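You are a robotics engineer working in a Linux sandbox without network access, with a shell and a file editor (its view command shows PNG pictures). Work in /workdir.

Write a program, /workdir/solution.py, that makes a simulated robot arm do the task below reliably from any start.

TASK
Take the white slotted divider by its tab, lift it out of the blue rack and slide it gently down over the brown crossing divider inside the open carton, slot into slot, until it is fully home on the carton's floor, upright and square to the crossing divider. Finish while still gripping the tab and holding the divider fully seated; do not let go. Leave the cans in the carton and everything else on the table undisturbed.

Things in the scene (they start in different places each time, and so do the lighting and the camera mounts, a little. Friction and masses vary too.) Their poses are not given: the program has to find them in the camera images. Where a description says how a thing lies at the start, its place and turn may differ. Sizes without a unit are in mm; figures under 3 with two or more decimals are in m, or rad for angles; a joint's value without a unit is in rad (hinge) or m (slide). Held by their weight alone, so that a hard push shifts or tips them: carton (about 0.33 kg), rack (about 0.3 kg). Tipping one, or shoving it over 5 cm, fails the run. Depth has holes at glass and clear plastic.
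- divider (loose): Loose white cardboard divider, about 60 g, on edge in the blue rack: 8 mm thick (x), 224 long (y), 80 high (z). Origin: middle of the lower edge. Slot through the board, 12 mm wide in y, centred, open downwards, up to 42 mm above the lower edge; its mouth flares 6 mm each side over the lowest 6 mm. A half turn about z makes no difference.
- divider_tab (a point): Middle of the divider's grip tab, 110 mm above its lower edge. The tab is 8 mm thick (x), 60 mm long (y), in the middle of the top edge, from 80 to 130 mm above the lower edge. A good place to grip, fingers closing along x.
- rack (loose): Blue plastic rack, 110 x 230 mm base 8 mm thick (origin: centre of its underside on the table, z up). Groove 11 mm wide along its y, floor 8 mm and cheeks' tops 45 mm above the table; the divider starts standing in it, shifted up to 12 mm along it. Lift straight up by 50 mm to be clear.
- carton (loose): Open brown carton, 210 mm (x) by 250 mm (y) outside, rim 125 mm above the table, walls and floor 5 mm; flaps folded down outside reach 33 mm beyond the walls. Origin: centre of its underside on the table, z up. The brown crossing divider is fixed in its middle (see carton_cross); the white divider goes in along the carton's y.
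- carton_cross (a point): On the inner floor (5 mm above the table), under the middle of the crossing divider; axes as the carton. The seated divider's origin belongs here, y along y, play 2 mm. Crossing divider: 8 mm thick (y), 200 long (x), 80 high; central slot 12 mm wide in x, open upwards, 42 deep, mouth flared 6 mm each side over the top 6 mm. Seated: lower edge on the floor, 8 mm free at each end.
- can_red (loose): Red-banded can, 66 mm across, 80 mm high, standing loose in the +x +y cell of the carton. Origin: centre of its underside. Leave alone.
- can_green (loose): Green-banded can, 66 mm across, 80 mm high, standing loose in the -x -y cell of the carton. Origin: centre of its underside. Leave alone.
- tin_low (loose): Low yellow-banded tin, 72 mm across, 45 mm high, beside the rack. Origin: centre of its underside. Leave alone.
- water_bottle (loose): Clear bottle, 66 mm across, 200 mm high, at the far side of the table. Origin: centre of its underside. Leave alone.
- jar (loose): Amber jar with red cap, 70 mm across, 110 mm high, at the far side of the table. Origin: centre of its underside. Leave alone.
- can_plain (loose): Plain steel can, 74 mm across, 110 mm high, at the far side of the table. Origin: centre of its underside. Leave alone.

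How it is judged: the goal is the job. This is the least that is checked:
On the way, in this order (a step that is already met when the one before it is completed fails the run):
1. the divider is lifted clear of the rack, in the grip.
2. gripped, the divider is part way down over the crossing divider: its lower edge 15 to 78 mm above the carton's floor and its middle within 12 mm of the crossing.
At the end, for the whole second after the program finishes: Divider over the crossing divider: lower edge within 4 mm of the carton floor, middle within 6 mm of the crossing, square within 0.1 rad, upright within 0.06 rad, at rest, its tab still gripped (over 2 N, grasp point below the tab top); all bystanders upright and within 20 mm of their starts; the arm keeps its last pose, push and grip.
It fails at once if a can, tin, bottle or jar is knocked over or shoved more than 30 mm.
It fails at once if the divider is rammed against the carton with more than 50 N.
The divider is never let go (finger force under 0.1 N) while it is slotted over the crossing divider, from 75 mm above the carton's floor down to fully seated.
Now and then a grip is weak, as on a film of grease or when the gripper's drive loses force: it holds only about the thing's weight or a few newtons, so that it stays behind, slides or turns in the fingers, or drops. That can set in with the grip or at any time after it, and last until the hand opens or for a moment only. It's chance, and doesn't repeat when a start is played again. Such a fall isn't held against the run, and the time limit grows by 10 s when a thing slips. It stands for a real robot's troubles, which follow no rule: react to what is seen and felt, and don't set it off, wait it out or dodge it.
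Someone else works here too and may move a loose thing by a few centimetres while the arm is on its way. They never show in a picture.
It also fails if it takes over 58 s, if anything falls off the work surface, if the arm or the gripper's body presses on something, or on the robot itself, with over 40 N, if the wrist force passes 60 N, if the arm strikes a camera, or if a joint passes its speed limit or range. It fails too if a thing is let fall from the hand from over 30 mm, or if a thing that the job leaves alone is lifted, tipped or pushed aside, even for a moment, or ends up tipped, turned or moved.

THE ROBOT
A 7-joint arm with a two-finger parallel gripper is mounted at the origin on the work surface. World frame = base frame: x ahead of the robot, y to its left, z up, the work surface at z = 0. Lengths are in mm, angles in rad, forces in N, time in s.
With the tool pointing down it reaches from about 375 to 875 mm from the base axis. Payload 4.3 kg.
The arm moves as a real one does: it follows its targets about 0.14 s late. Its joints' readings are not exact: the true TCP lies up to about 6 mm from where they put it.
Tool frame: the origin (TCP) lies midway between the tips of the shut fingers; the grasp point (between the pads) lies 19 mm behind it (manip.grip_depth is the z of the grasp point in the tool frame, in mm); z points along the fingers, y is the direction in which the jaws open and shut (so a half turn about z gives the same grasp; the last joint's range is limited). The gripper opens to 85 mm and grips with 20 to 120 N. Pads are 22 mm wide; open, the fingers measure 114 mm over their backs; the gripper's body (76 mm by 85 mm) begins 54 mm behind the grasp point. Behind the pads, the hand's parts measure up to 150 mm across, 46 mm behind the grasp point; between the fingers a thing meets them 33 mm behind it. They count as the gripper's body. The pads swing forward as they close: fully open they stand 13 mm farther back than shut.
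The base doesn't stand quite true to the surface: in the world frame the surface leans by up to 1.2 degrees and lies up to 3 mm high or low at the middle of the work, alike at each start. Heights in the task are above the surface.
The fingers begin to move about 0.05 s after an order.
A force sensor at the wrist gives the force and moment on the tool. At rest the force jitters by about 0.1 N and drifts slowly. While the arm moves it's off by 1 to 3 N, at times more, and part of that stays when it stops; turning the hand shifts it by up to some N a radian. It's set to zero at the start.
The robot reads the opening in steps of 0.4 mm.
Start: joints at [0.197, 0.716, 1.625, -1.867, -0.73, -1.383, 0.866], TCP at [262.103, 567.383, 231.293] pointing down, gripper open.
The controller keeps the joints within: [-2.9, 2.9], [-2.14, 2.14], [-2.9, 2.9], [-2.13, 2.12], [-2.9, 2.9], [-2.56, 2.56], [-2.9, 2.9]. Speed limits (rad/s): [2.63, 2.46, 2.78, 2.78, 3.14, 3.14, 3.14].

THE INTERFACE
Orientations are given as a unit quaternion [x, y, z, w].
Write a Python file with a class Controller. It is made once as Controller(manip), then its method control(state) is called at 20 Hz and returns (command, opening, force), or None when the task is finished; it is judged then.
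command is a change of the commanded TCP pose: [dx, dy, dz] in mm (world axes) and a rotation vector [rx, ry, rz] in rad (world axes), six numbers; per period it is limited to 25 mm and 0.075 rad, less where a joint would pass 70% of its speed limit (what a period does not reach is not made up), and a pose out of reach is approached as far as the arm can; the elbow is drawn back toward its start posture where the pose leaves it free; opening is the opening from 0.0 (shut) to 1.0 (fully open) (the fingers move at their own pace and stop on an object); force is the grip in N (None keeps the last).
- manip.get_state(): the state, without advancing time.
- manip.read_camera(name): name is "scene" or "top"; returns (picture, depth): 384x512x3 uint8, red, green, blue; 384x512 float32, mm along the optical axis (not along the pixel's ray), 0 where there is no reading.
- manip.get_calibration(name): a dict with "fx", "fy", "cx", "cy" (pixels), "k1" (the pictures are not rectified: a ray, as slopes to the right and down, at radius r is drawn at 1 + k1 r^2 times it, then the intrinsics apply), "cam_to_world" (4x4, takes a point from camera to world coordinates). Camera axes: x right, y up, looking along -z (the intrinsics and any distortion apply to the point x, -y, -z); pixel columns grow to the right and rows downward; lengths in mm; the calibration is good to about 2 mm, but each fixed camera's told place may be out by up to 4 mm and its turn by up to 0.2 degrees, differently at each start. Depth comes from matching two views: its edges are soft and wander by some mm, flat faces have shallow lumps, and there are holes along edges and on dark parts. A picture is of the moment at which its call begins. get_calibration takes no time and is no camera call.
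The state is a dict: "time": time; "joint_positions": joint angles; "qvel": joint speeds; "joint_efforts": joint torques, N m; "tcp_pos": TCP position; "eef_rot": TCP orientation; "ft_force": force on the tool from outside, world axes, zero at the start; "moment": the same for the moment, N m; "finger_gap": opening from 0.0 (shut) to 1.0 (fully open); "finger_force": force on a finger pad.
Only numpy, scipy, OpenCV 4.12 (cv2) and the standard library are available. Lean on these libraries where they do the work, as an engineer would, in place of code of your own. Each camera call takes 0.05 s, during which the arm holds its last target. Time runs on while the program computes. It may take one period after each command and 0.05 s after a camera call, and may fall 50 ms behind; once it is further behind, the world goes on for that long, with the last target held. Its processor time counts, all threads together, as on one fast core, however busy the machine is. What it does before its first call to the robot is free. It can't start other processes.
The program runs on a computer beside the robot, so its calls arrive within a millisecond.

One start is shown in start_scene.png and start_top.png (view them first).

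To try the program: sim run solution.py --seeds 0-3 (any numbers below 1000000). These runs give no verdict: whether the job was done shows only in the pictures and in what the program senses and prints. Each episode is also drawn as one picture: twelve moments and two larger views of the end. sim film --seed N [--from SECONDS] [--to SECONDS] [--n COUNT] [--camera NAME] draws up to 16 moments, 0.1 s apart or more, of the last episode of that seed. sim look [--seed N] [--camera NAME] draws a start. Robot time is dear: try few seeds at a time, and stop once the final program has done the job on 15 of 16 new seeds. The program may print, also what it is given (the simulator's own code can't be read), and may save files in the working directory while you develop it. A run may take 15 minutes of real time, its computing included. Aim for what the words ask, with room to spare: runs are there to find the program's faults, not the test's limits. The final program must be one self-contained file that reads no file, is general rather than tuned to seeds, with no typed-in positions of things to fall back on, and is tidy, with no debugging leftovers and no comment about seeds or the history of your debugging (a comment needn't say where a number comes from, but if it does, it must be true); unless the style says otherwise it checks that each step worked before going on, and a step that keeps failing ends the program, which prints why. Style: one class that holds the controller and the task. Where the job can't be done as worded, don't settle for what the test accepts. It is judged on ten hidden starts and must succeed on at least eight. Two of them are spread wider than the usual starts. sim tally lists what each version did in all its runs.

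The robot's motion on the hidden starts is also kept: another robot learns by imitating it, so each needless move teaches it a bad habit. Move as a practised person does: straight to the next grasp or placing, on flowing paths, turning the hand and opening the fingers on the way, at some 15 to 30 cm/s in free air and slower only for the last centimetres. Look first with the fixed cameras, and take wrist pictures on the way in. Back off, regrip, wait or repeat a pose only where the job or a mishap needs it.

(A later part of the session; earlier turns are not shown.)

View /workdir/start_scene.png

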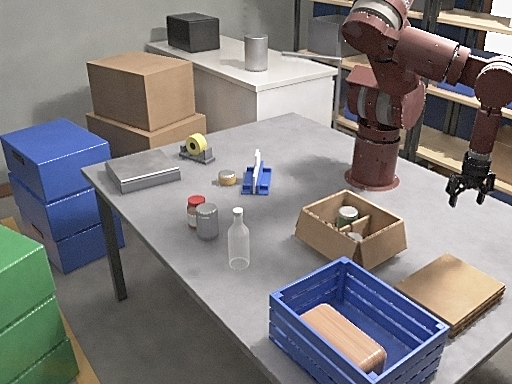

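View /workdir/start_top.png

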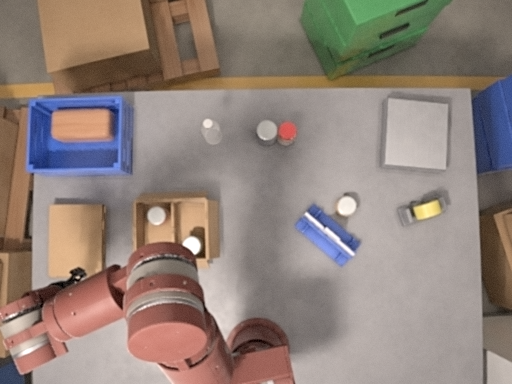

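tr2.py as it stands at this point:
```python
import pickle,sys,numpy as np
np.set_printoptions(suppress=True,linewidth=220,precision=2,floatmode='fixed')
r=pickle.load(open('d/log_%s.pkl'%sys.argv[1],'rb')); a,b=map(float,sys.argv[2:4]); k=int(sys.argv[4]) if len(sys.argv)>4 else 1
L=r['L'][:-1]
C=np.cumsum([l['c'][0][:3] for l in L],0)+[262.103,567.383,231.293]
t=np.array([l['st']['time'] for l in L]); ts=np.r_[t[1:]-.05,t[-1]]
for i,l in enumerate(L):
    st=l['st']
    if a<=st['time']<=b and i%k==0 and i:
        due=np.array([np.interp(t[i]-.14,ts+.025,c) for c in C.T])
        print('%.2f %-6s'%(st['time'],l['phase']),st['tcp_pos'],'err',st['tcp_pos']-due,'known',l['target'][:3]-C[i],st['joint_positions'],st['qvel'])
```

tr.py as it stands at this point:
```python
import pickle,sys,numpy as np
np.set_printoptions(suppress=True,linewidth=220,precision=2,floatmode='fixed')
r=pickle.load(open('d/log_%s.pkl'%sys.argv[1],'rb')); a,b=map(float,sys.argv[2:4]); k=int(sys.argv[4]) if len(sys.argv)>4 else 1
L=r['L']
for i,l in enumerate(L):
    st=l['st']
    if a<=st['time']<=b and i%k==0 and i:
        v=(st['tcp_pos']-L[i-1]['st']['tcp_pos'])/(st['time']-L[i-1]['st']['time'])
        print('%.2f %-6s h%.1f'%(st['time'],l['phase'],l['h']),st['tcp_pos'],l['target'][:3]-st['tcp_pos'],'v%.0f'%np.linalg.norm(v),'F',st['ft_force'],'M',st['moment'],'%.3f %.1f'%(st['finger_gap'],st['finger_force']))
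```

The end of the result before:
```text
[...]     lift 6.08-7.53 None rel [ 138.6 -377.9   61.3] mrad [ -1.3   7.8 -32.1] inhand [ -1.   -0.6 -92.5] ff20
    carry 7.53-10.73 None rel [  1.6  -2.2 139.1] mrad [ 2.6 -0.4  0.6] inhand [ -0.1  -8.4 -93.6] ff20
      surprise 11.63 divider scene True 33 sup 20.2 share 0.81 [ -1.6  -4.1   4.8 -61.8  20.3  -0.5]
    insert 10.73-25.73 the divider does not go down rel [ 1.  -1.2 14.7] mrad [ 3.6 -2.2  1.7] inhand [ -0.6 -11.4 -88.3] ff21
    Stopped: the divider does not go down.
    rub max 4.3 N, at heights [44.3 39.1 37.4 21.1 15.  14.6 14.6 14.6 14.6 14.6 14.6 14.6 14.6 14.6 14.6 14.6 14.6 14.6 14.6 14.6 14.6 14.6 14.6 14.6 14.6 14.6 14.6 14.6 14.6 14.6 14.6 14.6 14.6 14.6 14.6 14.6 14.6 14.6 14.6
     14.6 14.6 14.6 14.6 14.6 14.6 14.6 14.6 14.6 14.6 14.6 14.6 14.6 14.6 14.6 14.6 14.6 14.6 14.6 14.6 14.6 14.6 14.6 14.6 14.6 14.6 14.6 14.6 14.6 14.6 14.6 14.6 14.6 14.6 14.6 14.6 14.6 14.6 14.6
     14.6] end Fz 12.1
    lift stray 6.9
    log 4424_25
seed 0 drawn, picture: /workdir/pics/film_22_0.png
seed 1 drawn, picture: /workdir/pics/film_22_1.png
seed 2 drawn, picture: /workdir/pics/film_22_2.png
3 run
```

```bash
cd /workdir; cat > ov.py <<'E'
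import pickle,sys,numpy as np,cv2,solution
class M:
    grip_depth=-18.7
    def __init__(s,cal): s.cal=cal
    def get_calibration(s,c): return s.cal[c]
def tiles(tag,a,b,cam=None,S=5,half=48,obj='divider'):
    r=pickle.load(open('d/log_%s.pkl'%tag,'rb')); c=solution.Controller(M(r['cal'])); out=[]
    last={}
    for t in r['T']: last[t['f']]=t
    for f,t in last.items():
        if not(a<=t['t']<=b) or (cam and t['cam']!=cam): continue
        F=r['F'][f]; v=dict(c.camera[t['cam']],eye=t['eye'],R=t['R']); c.held=False; c.sense(F['st']); c.held=F['held']
        o0=c.project(v,t['pose'][obj][0]+[0,0,50]).round()-half
        o=cv2.warpAffine(F['im'],np.array([[S,0,-o0[0]*S],[0,S,-o0[1]*S]]),(2*half*S,)*2,flags=cv2.INTER_CUBIC)
        for n,(p,R) in t['pose'].items():
            P=c.models[n]['samples'].reshape(-1,3)[::2]@R.T+p; P=P[~c.hidden(P,v['eye'],t['pose'])]
            for q in (c.project(v,P)-o0)*S: cv2.circle(o,tuple(q.round().astype(int)),1,(255,0,0) if n=='divider' else (0,255,0),-1)
        cv2.putText(o,'%.2f %s'%(t['t'],F['phase']),(5,20),0,.6,(255,255,0),2); out.append(o[...,::-1])
    return out
def save(T,n=4):
    T=T+[T[0]*0]*(-len(T)%n); cv2.imwrite('z.png',np.vstack([np.hstack(T[i:i+n]) for i in range(0,len(T),n)]))
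def table(tag,a=0,b=99):
    np.set_printoptions(suppress=True,linewidth=200,precision=1,floatmode='fixed')
    r=pickle.load(open('d/log_%s.pkl'%tag,'rb'))
    for t in r['T']:
        if a<=t['t']<=b and t['dbg']: f,s=t['dbg']; print('%.2f %-7s %-5s %d sur %.1f sup %.1f share %.2f cpu %d'%(t['t'],t['name'],t['cam'],t['ok'],s,f['support'],f['share'],t['cpu']*1e3),f['twist']*[1,1,1,1e3,1e3,1e3])
        elif a<=t['t']<=b: print('%.2f %-7s %-5s unseen'%(t['t'],t['name'],t['cam']))
E
python3 -c "
from ov import *
save(tiles('4328_153',4.3,6,'scene')[:4]+tiles('4424_25',10.5,12,'scene')[-4:])
table('4328_153',4,10.5);table('4424_25',7,13)"
```

View /workdir/z.png

```text
4.81 divider scene 1 sur 18.6 sup 12.5 share 0.64 cpu 3 [ -2.8  -5.4   4.6 -62.4  20.9  -3.7]
5.11 divider scene 1 sur 8.4 sup 14.7 share 0.66 cpu 7 [ -0.3   3.6  -6.2  42.5 -13.5  -3.4]
5.41 divider scene 1 sur 1.5 sup 17.4 share 0.75 cpu 3 [-0.6  1.0 -2.1 17.6 -0.7 -0.4]
5.76 carton  top   1 sur 0.2 sup 48.1 share 0.49 cpu 19 [ 0.2 -0.4 -0.2  0.2  0.4 -0.6]
5.76 divider top   unseen
6.11 carton  scene 1 sur 0.6 sup 71.1 share 0.76 cpu 23 [ 1.8  3.2  2.5 -1.7  0.0  0.9]
6.11 divider scene 1 sur 8.2 sup 26.0 share 0.85 cpu 4 [ 0.1 -0.0 -4.4 25.6 -8.9 -0.5]
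6.46 carton  top   1 sur 0.1 sup 44.8 share 0.49 cpu 21 [-0.0 -0.1  0.1  1.3  1.0 -0.1]
6.46 divider top   unseen
6.81 carton  scene 1 sur 0.7 sup 59.1 share 0.76 cpu 22 [ 0.5  1.3  1.5 -1.8  0.9  1.4]
6.81 divider scene 1 sur 4.5 sup 31.9 share 0.90 cpu 5 [-0.5  2.2 -2.1 17.4  1.7 -0.6]
7.16 carton  top   1 sur 0.4 sup 34.7 share 0.48 cpu 20 [ 0.5 -0.1  0.0  0.9  0.3 -2.8]
7.16 divider top   1 sur 0.4 sup 5.3 share 0.69 cpu 0 [  1.3   0.9   1.3 -13.2  -3.1   0.2]
7.51 carton  scene 1 sur 0.4 sup 52.6 share 0.81 cpu 18 [ 0.7  1.8  1.2 -1.3 -1.6  0.1]
7.51 divider scene 1 sur 1.4 sup 31.1 share 0.86 cpu 7 [ 0.3  0.0 -0.7  9.2  4.8  1.0]
7.86 carton  top   1 sur 0.2 sup 21.1 share 0.41 cpu 15 [ 0.2  0.0  0.7  2.1  0.6 -1.7]
7.86 divider top   unseen
8.21 carton  scene 1 sur 1.1 sup 52.5 share 0.73 cpu 15 [2.5 2.6 1.8 0.3 0.0 6.4]
8.21 divider scene 1 sur 1.6 sup 27.6 share 0.79 cpu 8 [-0.4  0.8 -0.7 10.5  2.9  1.6]
8.46 carton  top   1 sur 0.3 sup 20.8 share 0.47 cpu 24 [-0.5  0.4  0.4  1.5  1.3  0.1]
8.46 divider top   unseen
8.56 carton  scene 1 sur 0.5 sup 62.6 share 0.83 cpu 19 [ 1.6  1.7  1.6 -0.5 -1.2  2.8]
8.56 divider scene 1 sur 1.4 sup 27.2 share 0.79 cpu 4 [-0.2  0.7 -0.6  9.3  2.9  1.3]
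8.66 carton  top   1 sur 0.1 sup 25.1 share 0.50 cpu 19 [-0.2  0.0  0.7  1.6  1.1 -1.2]
8.66 divider top   unseen
8.76 carton  scene 1 sur 0.3 sup 62.4 share 0.84 cpu 19 [ 1.4  1.6  1.5 -1.0 -1.4  1.5]
8.76 divider scene 1 sur 0.3 sup 28.3 share 0.83 cpu 2 [-0.3 -0.2 -0.6  3.5  1.0  1.1]
8.86 carton  top   1 sur 0.0 sup 27.9 share 0.51 cpu 20 [-0.0  0.1  0.4  1.3  0.8  0.1]
8.86 divider top   unseen
8.96 carton  scene 1 sur 0.3 sup 63.4 share 0.85 cpu 19 [ 1.3  1.4  1.3 -1.1 -1.5  1.5]
8.96 divider scene 1 sur 0.8 sup 27.6 share 0.81 cpu 3 [-0.1  0.3 -0.1  8.1  3.2 -0.8]
9.06 carton  top   1 sur 0.0 sup 30.3 share 0.49 cpu 20 [0.1 0.2 0.3 1.4 0.9 0.5]
9.06 divider top   unseen
9.16 carton  scene 1 sur 0.3 sup 62.8 share 0.84 cpu 19 [ 1.1  1.2  1.3 -1.3 -1.6  1.0]
9.16 divider scene 1 sur 0.5 sup 28.3 share 0.83 cpu 3 [ 0.1  0.3  0.1  6.3  2.2 -0.7]
9.26 carton  top   1 sur 0.1 sup 34.8 share 0.51 cpu 18 [ 0.2  0.0  0.1  1.8 -0.1 -1.3]
9.26 divider top   unseen
9.46 carton  scene 1 sur 0.2 sup 63.1 share 0.83 cpu 15 [ 1.1  1.4  1.3 -1.4 -1.1  0.9]
9.46 divider scene 1 sur 0.2 sup 28.8 share 0.84 cpu 4 [-0.2  0.2 -0.3  1.7  0.6  1.0]
9.66 carton  top   1 sur 0.1 sup 35.2 share 0.52 cpu 19 [0.0 0.1 0.2 2.3 0.5 0.3]
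9.66 divider top   unseen
9.86 carton  scene 1 sur 0.3 sup 60.9 share 0.84 cpu 21 [ 0.9  1.1  1.1 -1.6 -1.2  1.3]
9.86 divider scene 1 sur 0.2 sup 27.4 share 0.81 cpu 3 [0.1 0.8 0.2 3.3 0.7 0.0]
10.06 carton  top   1 sur 0.1 sup 34.6 share 0.51 cpu 19 [ 0.1 -0.0  0.1  1.5  0.3 -0.4]
10.06 divider top   unseen
10.26 carton  scene 1 sur 0.2 sup 63.2 share 0.82 cpu 19 [ 1.0  1.0  0.8 -0.7 -2.2  2.4]
10.26 divider scene 1 sur 1.4 sup 25.2 share 0.81 cpu 3 [-0.6  1.1  0.3  9.1  3.1 -1.0]
10.46 carton  top   1 sur 0.2 sup 36.3 share 0.52 cpu 16 [-0.2 -0.2  0.1  1.2  0.7 -1.7]
10.46 divider top   unseen
7.13 divider scene 1 sur 3.1 sup 17.0 share 0.74 cpu 3 [ -0.8  -2.8   3.4 -29.9  14.5   1.1]
7.43 divider scene 1 sur 0.5 sup 20.6 share 0.87 cpu 4 [ 0.3  0.2 -0.6 11.0 -0.8 -1.3]
7.78 carton  top   1 sur 0.1 sup 74.2 share 0.57 cpu 24 [ 0.0 -0.3  1.3  0.6 -0.7 -2.1]
7.78 divider top   unseen
8.13 carton  scene 1 sur 0.9 sup 76.6 share 0.73 cpu 23 [-2.4 -2.4 -2.6 -0.4  1.9  5.3]
8.13 divider scene 1 sur 1.6 sup 20.2 share 0.81 cpu 4 [  0.4  -2.6   0.7 -18.0   4.0   0.8]
8.48 carton  top   1 sur 0.1 sup 69.7 share 0.59 cpu 23 [-0.1 -0.1  1.0  0.8 -0.1 -2.0]
8.48 divider top   unseen
8.83 carton  scene 1 sur 0.9 sup 78.2 share 0.74 cpu 19 [-1.5 -1.8 -1.9 -0.7  1.4  5.1]
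8.83 divider scene 1 sur 0.9 sup 21.2 share 0.82 cpu 4 [ 0.4 -1.9  0.5 -6.3  4.3  1.6]
9.18 carton  top   1 sur 0.4 sup 29.7 share 0.53 cpu 19 [-0.4 -0.0  0.4  0.9  0.6 -4.3]
9.18 divider top   1 sur 0.1 sup 3.0 share 0.45 cpu 3 [-0.2 -0.0 -0.3 11.9 -4.7 -0.6]
9.53 carton  scene 1 sur 0.7 sup 75.9 share 0.76 cpu 21 [-1.3 -1.6 -1.5 -1.9  2.0  4.7]
9.53 divider scene 1 sur 2.0 sup 24.5 share 0.86 cpu 4 [-0.2 -2.7  0.3  2.2  3.8  0.6]
9.83 carton  top   1 sur 0.4 sup 31.4 share 0.54 cpu 19 [ 0.3 -0.7  0.3 -1.1 -1.8 -2.8]
9.83 divider top   1 sur 0.3 sup 2.8 share 0.29 cpu 3 [ 0.0 -0.1 -1.0 17.7 -4.4  0.1]
9.93 carton  scene 1 sur 0.8 sup 73.7 share 0.75 cpu 23 [-0.5 -0.8 -0.8 -1.5  1.7  5.4]
9.93 divider scene 1 sur 2.0 sup 22.1 share 0.76 cpu 3 [ 0.2  0.5 -1.0 15.4 -3.9 -0.4]
10.03 carton  top   1 sur 0.2 sup 37.3 share 0.56 cpu 19 [ 0.3 -0.3  0.3 -0.9 -2.0 -2.4]
10.03 divider top   1 sur 0.1 sup 5.0 share 0.46 cpu 0 [ 0.3  0.1 -0.4  8.0 -3.5 -0.6]
10.13 carton  scene 1 sur 0.8 sup 69.7 share 0.74 cpu 19 [-0.5 -0.8 -0.8 -1.8  1.5  5.8]
10.13 divider scene 1 sur 1.3 sup 23.4 share 0.81 cpu 3 [ 0.1  1.0 -0.9  9.3 -3.1 -0.5]
10.23 carton  top   1 sur 0.2 sup 35.6 share 0.53 cpu 15 [ 0.0  0.0  0.2 -0.6 -1.9 -2.8]
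10.23 divider top   1 sur 0.8 sup 4.8 share 0.46 cpu 3 [ 0.1 -0.3 -1.8 23.5 -7.6  0.5]
10.33 carton  scene 1 sur 0.6 sup 68.2 share 0.74 cpu 19 [-0.5 -0.7 -0.6 -1.9  1.5  5.1]
10.33 divider scene 1 sur 0.5 sup 23.5 share 0.81 cpu 8 [-0.5 -0.2  0.4 -4.7  4.0 -0.7]
10.43 carton  top   1 sur 0.1 sup 37.1 share 0.53 cpu 18 [ 0.0  0.0  0.2 -0.5 -1.4 -2.4]
10.43 divider top   1 sur 2.6 sup 6.0 share 0.53 cpu 0 [  1.8   4.7  -2.2  76.6 -23.2   0.1]
10.53 carton  scene 1 sur 0.5 sup 68.3 share 0.73 cpu 22 [-0.3 -0.4 -0.5 -1.2  1.6  4.4]
10.53 divider scene 1 sur 0.5 sup 21.7 share 0.75 cpu 4 [-0.4  0.6 -0.7  3.7 -0.1 -1.2]
10.63 carton  top   1 sur 0.3 sup 36.2 share 0.52 cpu 15 [-0.2  0.2  0.5 -0.3 -1.7 -3.1]
10.63 divider top   1 sur 0.6 sup 6.3 share 0.55 cpu 3 [ -0.5  -3.5  -0.8 -25.5   6.6   0.2]
10.83 carton  scene 1 sur 0.7 sup 67.1 share 0.73 cpu 19 [ 0.2 -0.4 -0.3 -1.8  1.3  5.3]
10.83 divider scene 1 sur 0.5 sup 22.2 share 0.76 cpu 4 [-0.1  0.6 -0.6  0.6 -0.8 -0.2]
11.03 carton  top   1 sur 0.1 sup 36.6 share 0.52 cpu 18 [-0.1  0.1  0.1 -0.4 -1.6 -1.4]
11.03 divider top   1 sur 1.9 sup 6.9 share 0.60 cpu 4 [ -0.5  -3.6   0.9 -46.8  13.1   0.5]
11.23 carton  scene 1 sur 0.3 sup 64.8 share 0.72 cpu 22 [-0.6 -0.4 -0.6 -0.6  2.3  2.8]
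11.23 divider scene 1 sur 1.0 sup 22.6 share 0.78 cpu 4 [-0.6 -0.3  0.7 -7.7  3.3 -1.1]
11.43 carton  top   1 sur 0.2 sup 34.4 share 0.49 cpu 18 [ 0.0  0.1  0.2 -0.4 -2.0 -2.5]
11.43 divider top   1 sur 1.1 sup 6.9 share 0.64 cpu 0 [ -0.3  -1.6   1.9 -41.6  11.8  -0.5]
11.63 carton  scene 1 sur 0.3 sup 66.6 share 0.73 cpu 19 [-0.3 -0.3 -0.3 -1.3  2.4  2.9]
11.63 divider scene 1 sur 32.5 sup 20.2 share 0.81 cpu 3 [ -1.6  -4.1   4.8 -61.8  20.3  -0.5]
11.83 carton  top   1 sur 0.1 sup 33.9 share 0.49 cpu 15 [-0.1 -0.1  0.3 -0.6 -1.5 -1.9]
11.83 divider top   1 sur 0.1 sup 6.8 share 0.64 cpu 4 [ 0.3  0.4 -0.6 11.6 -4.0  0.4]
```

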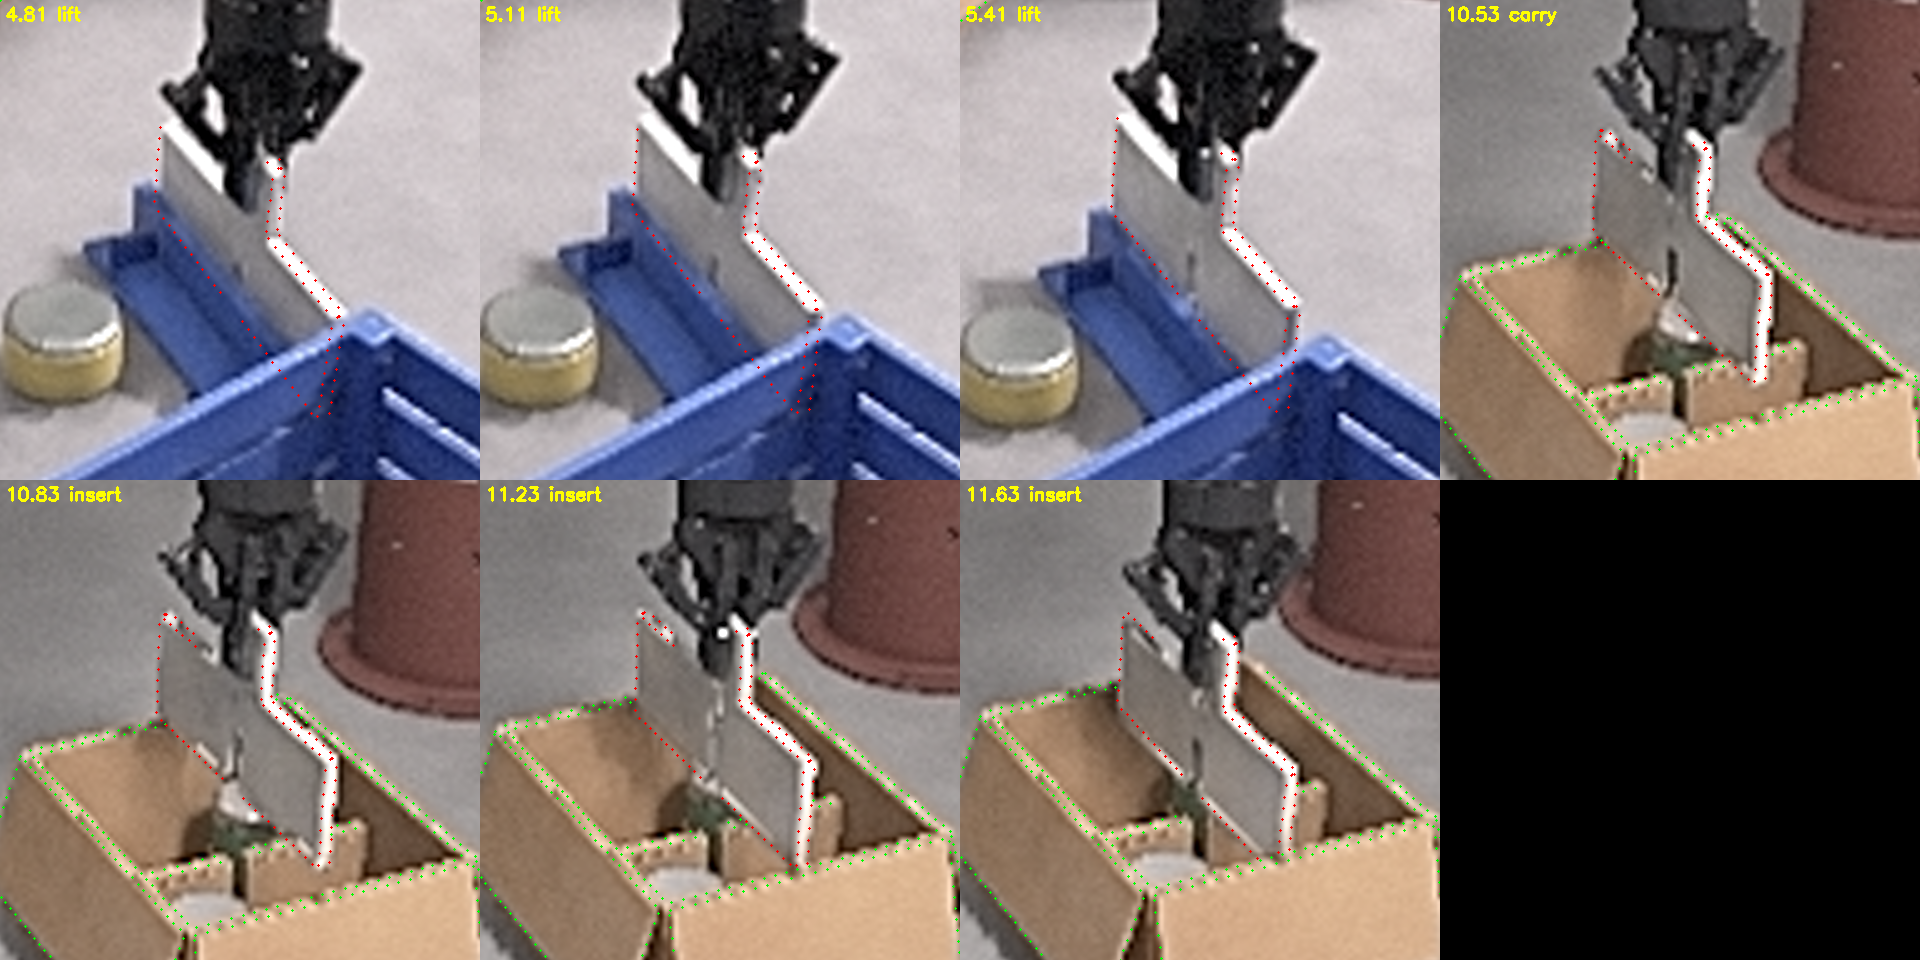

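```bash
cd /workdir; python3 tr2.py 4477_249 5.2 7.4 1 | cut -c1-68,95-; python3 tr.py 4477_249 4.4 7.4 2;  python3 tr.py 4477_249 15.2 17.2 2
```

```text
5.23 reach  [ 481.75 -150.76  101.25] err [ 1.59 -0.59  1.56] known   0.47  0.60 -2.12 -0.41 -0.67 -1.41] [ 0.02  0.02 -0.03 -0.00 -0.01  0.02  0.01]
5.28 grip   [ 481.76 -150.76  100.88] err [ 1.60 -0.59  1.46] known   0.47  0.60 -2.12 -0.41 -0.67 -1.41] [ 0.02  0.01 -0.02 -0.00 -0.01  0.02  0.01]
5.33 grip   [ 481.80 -150.67  100.58] err [ 1.64 -0.50  1.34] known   0.47  0.60 -2.12 -0.41 -0.67 -1.41] [ 0.01  0.01 -0.02  0.00 -0.00  0.01  0.00]
5.38 grip   [ 481.77 -150.67  100.35] err [ 1.61 -0.50  1.23] known   0.47  0.60 -2.12 -0.41 -0.67 -1.41] [ 0.01  0.01 -0.01 -0.00 -0.00  0.01  0.00]
5.43 grip   [ 481.75 -150.63  100.15] err [ 1.59 -0.46  1.07] known   0.47  0.60 -2.12 -0.41 -0.67 -1.41] [ 0.01  0.01 -0.01  0.00 -0.00  0.00  0.00]
5.48 grip   [ 481.69 -150.57  100.03] err [ 1.53 -0.40  0.94] known   0.47  0.60 -2.12 -0.41 -0.67 -1.41] [ 0.00  0.00 -0.00  0.00 -0.00  0.00  0.00]
5.53 grip   [ 481.68 -150.55   99.94] err [ 1.52 -0.38  0.85] known   0.47  0.60 -2.12 -0.41 -0.67 -1.41] [ 0.00  0.00 -0.00  0.00 -0.00  0.00  0.00]
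5.58 grip   [ 481.67 -150.53   99.89] err [ 1.50 -0.36  0.80] known   0.47  0.60 -2.12 -0.41 -0.67 -1.41] [ 0.00  0.00 -0.00  0.00 -0.00  0.00  0.00]
5.63 grip   [ 481.61 -150.53   99.83] err [ 1.45 -0.36  0.74] known   0.47  0.60 -2.12 -0.41 -0.67 -1.41] [ 0.00  0.00 -0.00  0.00 -0.00  0.00  0.00]
5.68 grip   [ 481.64 -150.50   99.79] err [ 1.47 -0.33  0.71] known   0.47  0.60 -2.12 -0.41 -0.67 -1.41] [ 0.00  0.00 -0.00  0.00 -0.00  0.00  0.00]
5.73 grip   [ 481.57 -150.49   99.72] err [ 1.40 -0.32  0.64] known   0.47  0.60 -2.12 -0.41 -0.67 -1.41] [ 0.00  0.00 -0.00 -0.00 -0.00  0.00  0.00]
5.78 grip   [ 481.71 -150.45   99.73] err [ 1.55 -0.28  0.64] known   0.47  0.60 -2.12 -0.41 -0.67 -1.41] [ 0.00 -0.00 -0.00  0.00  0.00 -0.03  0.00]
5.83 lift   [ 481.71 -150.46   99.71] err [ 1.54 -0.29  0.62] known   0.47  0.60 -2.12 -0.41 -0.67 -1.41] [ 0.00 -0.00 -0.00  0.00 -0.00  0.00  0.00]
5.88 lift   [ 481.67 -150.47   99.69] err [ 1.51 -0.30  0.60] known   0.47  0.60 -2.12 -0.41 -0.67 -1.41] [ 0.00  0.00 -0.00 -0.00 -0.00  0.00 -0.00]
5.93 lift   [ 481.72 -150.48   99.70] err [ 1.56 -0.30  0.61] known   0.47  0.60 -2.12 -0.41 -0.67 -1.41] [-0.00  0.00 -0.00  0.00  0.00  0.00 -0.00]
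5.98 lift   [ 481.67 -150.45   99.68] err [ 1.73 -0.29 -0.28] known   0.47  0.60 -2.12 -0.41 -0.67 -1.41] [-0.00 -0.00  0.00 -0.00  0.00  0.00  0.00]
6.03 lift   [ 481.68 -150.52   99.80] err [ 1.98 -0.37 -1.42] known   0.47  0.60 -2.12 -0.41 -0.67 -1.41] [-0.00 -0.01  0.00 -0.00  0.00 -0.00 -0.03]
6.08 lift   [ 481.73 -150.53  100.32] err [ 2.19 -0.38 -2.14] known   0.47  0.60 -2.12 -0.41 -0.67 -1.42] [-0.00 -0.04  0.00 -0.00  0.04 -0.03 -0.05]
6.13 lift   [ 481.04 -150.24  101.30] err [ 1.61 -0.10 -2.41] known   0.47  0.60 -2.12 -0.40 -0.67 -1.42] [-0.01 -0.05  0.02 -0.00  0.08 -0.08 -0.04]
6.18 lift   [ 479.99 -149.75  102.69] err [ 0.63  0.38 -2.28] known   0.46  0.60 -2.12 -0.40 -0.68 -1.42] [-0.02 -0.07  0.04  0.00  0.09 -0.09 -0.04]
6.23 lift   [ 479.28 -149.31  104.29] err [-0.03  0.81 -1.92] known   0.46  0.60 -2.12 -0.39 -0.68 -1.42] [-0.03 -0.07  0.06  0.00  0.07 -0.08 -0.04]
6.28 lift   [ 479.11 -149.01  106.03] err [-0.27  1.14 -1.44] known   0.46  0.61 -2.12 -0.39 -0.68 -1.42] [-0.04 -0.07  0.06  0.00  0.05 -0.06 -0.04]
6.38 lift   [ 478.35 -149.11  108.85] err [-1.57  1.31 -1.37] known   0.45  0.61 -2.12 -0.39 -0.69 -1.43] [-0.04 -0.05  0.04 -0.00  0.04 -0.06 -0.03]
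6.43 lift   [ 477.72 -149.35  109.74] err [-2.39  1.19 -1.50] known   0.45  0.61 -2.12 -0.38 -0.69 -1.43] [-0.04 -0.03  0.03  0.00  0.04 -0.06 -0.04]
6.48 lift   [ 476.67 -149.60  110.44] err [-3.56  1.03 -1.62] known   0.45  0.61 -2.12 -0.38 -0.70 -1.43] [-0.04 -0.03  0.03 -0.00  0.05 -0.07 -0.05]
6.53 lift   [ 475.33 -149.66  111.21] err [-5.16  1.06 -2.42] known   0.44  0.61 -2.12 -0.38 -0.70 -1.44] [-0.04 -0.04  0.03  0.00  0.07 -0.09 -0.05]
6.58 lift   [ 474.14 -149.57  112.25] err [-6.69  1.19 -3.33] known   0.44  0.62 -2.12 -0.38 -0.71 -1.44] [-0.04 -0.05  0.04  0.02  0.08 -0.10 -0.05]
6.68 lift   [ 475.34 -149.64  116.06] err [-6.40  1.07 -3.64] known   0.44  0.62 -2.12 -0.37 -0.72 -1.44] [-0.03 -0.05  0.05  0.08  0.06 -0.08 -0.03]
6.73 lift   [ 477.56 -149.89  118.35] err [-4.55  0.80 -2.76] known   0.43  0.62 -2.11 -0.37 -0.72 -1.44] [-0.02 -0.05  0.04  0.09  0.05 -0.07 -0.04]
6.78 lift   [ 479.67 -150.22  120.71] err [-2.73  0.46 -1.51] known   0.43  0.63 -2.11 -0.36 -0.72 -1.45] [-0.03 -0.06  0.04  0.09  0.06 -0.09 -0.06]
6.83 lift   [ 480.98 -150.44  123.14] err [-1.65  0.23 -1.21] known   0.43  0.63 -2.10 -0.36 -0.73 -1.45] [-0.03 -0.07  0.05  0.07  0.09 -0.11 -0.07]
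6.88 lift   [ 481.41 -150.45  125.65] err [-1.04  0.17 -1.41] known   0.42  0.63 -2.10 -0.35 -0.73 -1.45] [-0.04 -0.09  0.05  0.05  0.11 -0.12 -0.08]
6.98 lift   [ 481.09 -150.11  131.17] err [-0.18  0.31 -1.97] known   0.41  0.64 -2.10 -0.34 -0.74 -1.46] [-0.04 -0.11  0.05  0.01  0.09 -0.08 -0.06]
7.03 lift   [ 480.94 -150.14  133.73] err [ 0.05  0.22 -1.59] known   0.41  0.64 -2.10 -0.34 -0.75 -1.46] [-0.04 -0.11  0.05  0.01  0.08 -0.08 -0.08]
7.08 lift   [ 480.40 -150.32  136.31] err [-0.21  0.00 -0.73] known   0.40  0.64 -2.10 -0.33 -0.75 -1.47] [-0.05 -0.11  0.05  0.02  0.10 -0.12 -0.10]
7.13 lift   [ 479.57 -150.35  139.34] err [-0.75 -0.03 -0.99] known   0.40  0.64 -2.09 -0.33 -0.76 -1.47] [-0.06 -0.13  0.06  0.05  0.15 -0.18 -0.12]
7.18 lift   [ 478.72 -150.30  143.18] err [-1.37  0.02 -1.72] known   0.39  0.65 -2.09 -0.32 -0.77 -1.48] [-0.07 -0.15  0.08  0.08  0.19 -0.22 -0.14]
7.28 carry  [ 478.98 -150.02  153.56] err [-1.16  0.25 -3.61] known   0.37  0.66 -2.08 -0.30 -0.79 -1.49] [-0.08 -0.18  0.09  0.11  0.17 -0.21 -0.11]
7.33 carry  [ 480.22 -150.19  159.03] err [-0.06  0.07 -3.29] known   0.36  0.66 -2.07 -0.29 -0.80 -1.50] [-0.08 -0.18  0.09  0.12  0.16 -0.22 -0.17]
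7.38 carry  [ 480.71 -150.37  165.11] err [ 0.29 -0.12 -1.52] known   0.35  0.67 -2.07 -0.28 -0.82 -1.51] [-0.09 -0.21  0.10  0.15  0.22 -0.33 -0.20]
4.43 reach  h8.0 [ 482.60 -149.41  156.68] [ -2.17  -0.36 -23.20] v72 F [-1.31  0.08  0.29] M [-0.02  0.04 -0.01] 0.549 0.0
4.53 reach  h8.0 [ 482.98 -150.20  147.63] [ -2.72   0.07 -25.81] v100 F [-0.29  0.78  0.05] M [-0.01  0.01 -0.00] 0.549 0.0
4.63 reach  h8.0 [ 482.58 -151.17  135.47] [ -2.40   0.89 -22.36] v127 F [-0.10  0.21 -0.12] M [-0.01  0.02 -0.00] 0.549 0.0
4.73 reach  h8.0 [ 481.07 -151.78  123.43] [ -0.91   1.43 -16.43] v117 F [-0.41 -0.52  0.36] M [-0.02  0.02  0.01] 0.549 0.0
4.83 reach  h8.0 [ 480.64 -151.19  114.23] [ -0.50   0.82 -11.17] v84 F [-0.78 -0.12 -0.55] M [-0.01  0.02 -0.00] 0.549 0.0
4.93 reach  h8.0 [ 481.34 -150.44  108.22] [-1.21  0.05 -7.45] v54 F [-0.31  0.63  0.04] M [-0.00  0.01  0.01] 0.549 0.0
5.03 reach  h8.0 [ 481.74 -150.25  104.51] [-1.60 -0.14 -4.95] v32 F [-0.60 -0.08 -0.28] M [-0.01  0.01 -0.01] 0.549 0.0
5.13 reach  h8.0 [ 481.77 -150.49  102.42] [-1.64  0.10 -3.44] v18 F [-1.23 -0.18 -0.41] M [-0.02  0.01  0.01] 0.549 0.0
5.23 reach  h8.0 [ 481.75 -150.76  101.25] [-1.62  0.37 -2.53] v10 F [-0.74 -0.29  0.23] M [-0.01  0.02  0.01] 0.549 0.0
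5.33 grip   h8.0 [ 481.80 -150.67  100.58] [-1.67  0.27 -1.86] v6 F [-0.77 -0.04  0.05] M [-0.02  0.02  0.00] 0.549 0.0
5.43 grip   h8.0 [ 481.75 -150.63  100.15] [-1.62  0.23 -1.43] v4 F [-0.79  0.08 -0.06] M [-0.02  0.02  0.00] 0.404 0.0
5.53 grip   h8.0 [ 481.68 -150.55   99.94] [-1.55  0.16 -1.22] v2 F [-0.73 -0.08  0.01] M [-0.00  0.02  0.00] 0.246 0.0
5.63 grip   h8.0 [ 481.61 -150.53   99.83] [-1.48  0.14 -1.11] v2 F [-0.88  0.02  0.10] M [-0.02  0.02 -0.00] 0.172 0.0
5.73 grip   h8.0 [ 481.57 -150.49   99.72] [-1.43  0.10 -1.00] v2 F [-0.47 -0.12  0.33] M [-0.02 -0.03  0.00] 0.112 0.1
5.83 lift   h8.0 [ 481.71 -150.46   99.71] [-1.89  0.08  0.26] v1 F [-0.69  0.57  2.26] M [ 0.06 -0.01 -0.01] 0.088 21.2
5.93 lift   h8.0 [ 481.72 -150.48   99.70] [-2.25  0.11  2.77] v1 F [-0.49  0.27  4.20] M [-0.01 -0.04 -0.01] 0.088 21.4
6.03 lift   h8.1 [ 481.68 -150.52   99.80] [-2.37  0.17  5.18] v3 F [-0.96  0.07 -1.00] M [ 0.00  0.08 -0.03] 0.088 20.7
6.13 lift   h9.6 [ 481.04 -150.24  101.30] [-1.67 -0.15  6.17] v25 F [-0.95 -0.14 -0.99] M [-0.02  0.01  0.01] 0.088 20.7
6.23 lift   h12.6 [ 479.28 -149.31  104.29] [ 0.70 -1.39  6.00] v36 F [-1.25 -0.24 -0.70] M [-0.01  0.03  0.01] 0.088 20.7
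6.38 lift   h17.1 [ 478.35 -149.11  108.85] [ 2.21 -1.87  4.98] v29 F [ 0.08  0.06 -1.03] M [ 0.02 -0.22  0.00] 0.088 20.7
6.48 lift   h18.7 [ 476.67 -149.60  110.44] [ 4.66 -1.36  7.42] v26 F [-0.21 -0.10 -1.22] M [ 0.01 -0.24  0.01] 0.088 20.7
6.58 lift   h20.5 [ 474.14 -149.57  112.25] [ 8.32 -1.34  9.94] v32 F [-0.85 -0.19 -1.37] M [-0.01 -0.13 -0.01] 0.088 20.8
6.73 lift   h26.7 [ 477.56 -149.89  118.35] [ 4.77 -0.93  9.18] v64 F [-1.82 -0.31 -1.03] M [-0.00  0.19 -0.03] 0.088 20.7
6.83 lift   h31.5 [ 480.98 -150.44  123.14] [ 0.07 -0.17 10.60] v55 F [-0.98 -0.29 -1.00] M [-0.02  0.17 -0.00] 0.088 20.7
6.98 lift   h39.5 [ 481.09 -150.11  131.17] [-0.91 -0.43  9.98] v55 F [-0.72  0.17 -0.47] M [0.00 0.02 0.01] 0.088 20.7
7.08 lift   h44.7 [ 480.40 -150.32  136.31] [-0.41 -0.19 15.55] v53 F [-0.51  0.12 -0.83] M [-0.01  0.02  0.01] 0.088 20.7
7.18 lift   h51.6 [ 478.72 -150.30  143.18] [ 1.72 -0.17 24.38] v79 F [-1.23  0.43 -0.89] M [-0.01  0.02 -0.00] 0.088 20.7
7.33 carry  h67.4 [ 480.22 -150.19  159.03] [ 0.29 -0.11 28.91] v112 F [-0.16 -0.24 -1.23] M [-0.01 -0.01  0.00] 0.088 20.7
15.23 insert h7.4 [484.93 299.25 103.15] [-0.03 -0.23 -0.82] v3 F [-0.16 -0.12 -0.67] M [-0.01  0.00 -0.00] 0.088 20.7
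15.33 insert h7.1 [484.91 299.28 102.90] [-0.01 -0.26 -0.82] v3 F [-0.27  0.08 -0.71] M [-0.01  0.01  0.00] 0.088 20.7
15.43 insert h6.9 [484.93 299.25 102.68] [-0.03 -0.23 -0.85] v2 F [-0.24  0.02 -0.67] M [-0.02  0.01 -0.00] 0.088 20.7
15.53 insert h6.6 [484.93 299.25 102.41] [-0.03 -0.23 -0.83] v3 F [-0.35 -0.07 -0.68] M [-0.01  0.01 -0.00] 0.088 20.7
15.63 insert h6.4 [484.96 299.26 102.16] [-0.06 -0.24 -0.83] v2 F [-0.08 -0.03 -0.67] M [-0.01  0.01 -0.00] 0.088 20.7
15.73 insert h6.1 [484.96 299.21 101.90] [-0.06 -0.19 -0.83] v3 F [ 0.02  0.12 -0.64] M [-0.01  0.01  0.01] 0.088 20.7
15.83 insert h5.9 [484.95 299.26 101.66] [-0.05 -0.24 -0.83] v2 F [-0.08  0.19 -0.65] M [-0.01  0.01  0.00] 0.088 20.7
15.93 insert h5.6 [484.90 299.26 101.38] [ 0.00 -0.24 -0.81] v3 F [-0.08  0.20 -0.67] M [-0.00  0.00 -0.01] 0.088 20.7
16.03 insert h5.4 [484.94 299.23 101.16] [-0.04 -0.21 -0.83] v2 F [-0.10  0.09 -0.56] M [-0.00  0.01 -0.00] 0.088 20.7
16.13 insert h5.1 [484.90 299.22 100.87] [-0.00 -0.20 -0.79] v4 F [-0.22  0.14 -0.72] M [-0.00  0.01 -0.00] 0.088 20.7
16.23 insert h4.9 [484.91 299.27 100.64] [-0.01 -0.25 -0.81] v3 F [-0.17  0.19 -0.73] M [-0.01  0.01  0.00] 0.088 20.7
16.33 insert h4.6 [484.93 299.21 100.39] [-0.03 -0.19 -0.81] v3 F [-0.26  0.10 -0.56] M [-0.00  0.02 -0.00] 0.088 20.7
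16.43 insert h4.4 [484.94 299.21 100.14] [-0.04 -0.19 -0.82] v3 F [-0.44 -0.16 -0.59] M [-0.01  0.01  0.00] 0.088 20.7
16.53 insert h4.1 [484.95 299.30  99.92] [-0.06 -0.28 -0.85] v3 F [-0.06  1.20  1.36] M [ 0.10 -0.01 -0.01] 0.088 21.0
16.63 seat   h3.9 [485.03 299.45  99.74] [-0.13 -0.43 -0.10] v2 F [0.13 1.85 3.99] M [ 0.09  0.05 -0.02] 0.088 21.4
16.73 seat   h3.9 [485.09 299.52  99.68] [-0.19 -0.50 -0.04] v1 F [-0.50  0.99 10.76] M [-0.14  0.22 -0.02] 0.088 22.4
16.83 seat   h3.9 [485.09 299.53  99.69] [-0.19 -0.51 -0.05] v1 F [-0.55  0.96 10.67] M [-0.12  0.23 -0.01] 0.088 22.4
16.93 seat   h3.9 [485.11 299.52  99.68] [-0.21 -0.49 -0.04] v1 F [-0.42  0.91 10.79] M [-0.13  0.22 -0.01] 0.088 22.4
17.03 seat   h3.9 [485.08 299.55  99.66] [-0.19 -0.53 -0.03] v0 F [-0.48  0.89 10.75] M [-0.13  0.23 -0.02] 0.088 22.4
17.13 seat   h3.9 [485.11 299.55  99.70] [-0.21 -0.52 -0.06] v1 F [-0.49  0.92 10.74] M [-0.13  0.24 -0.02] 0.088 22.4
```

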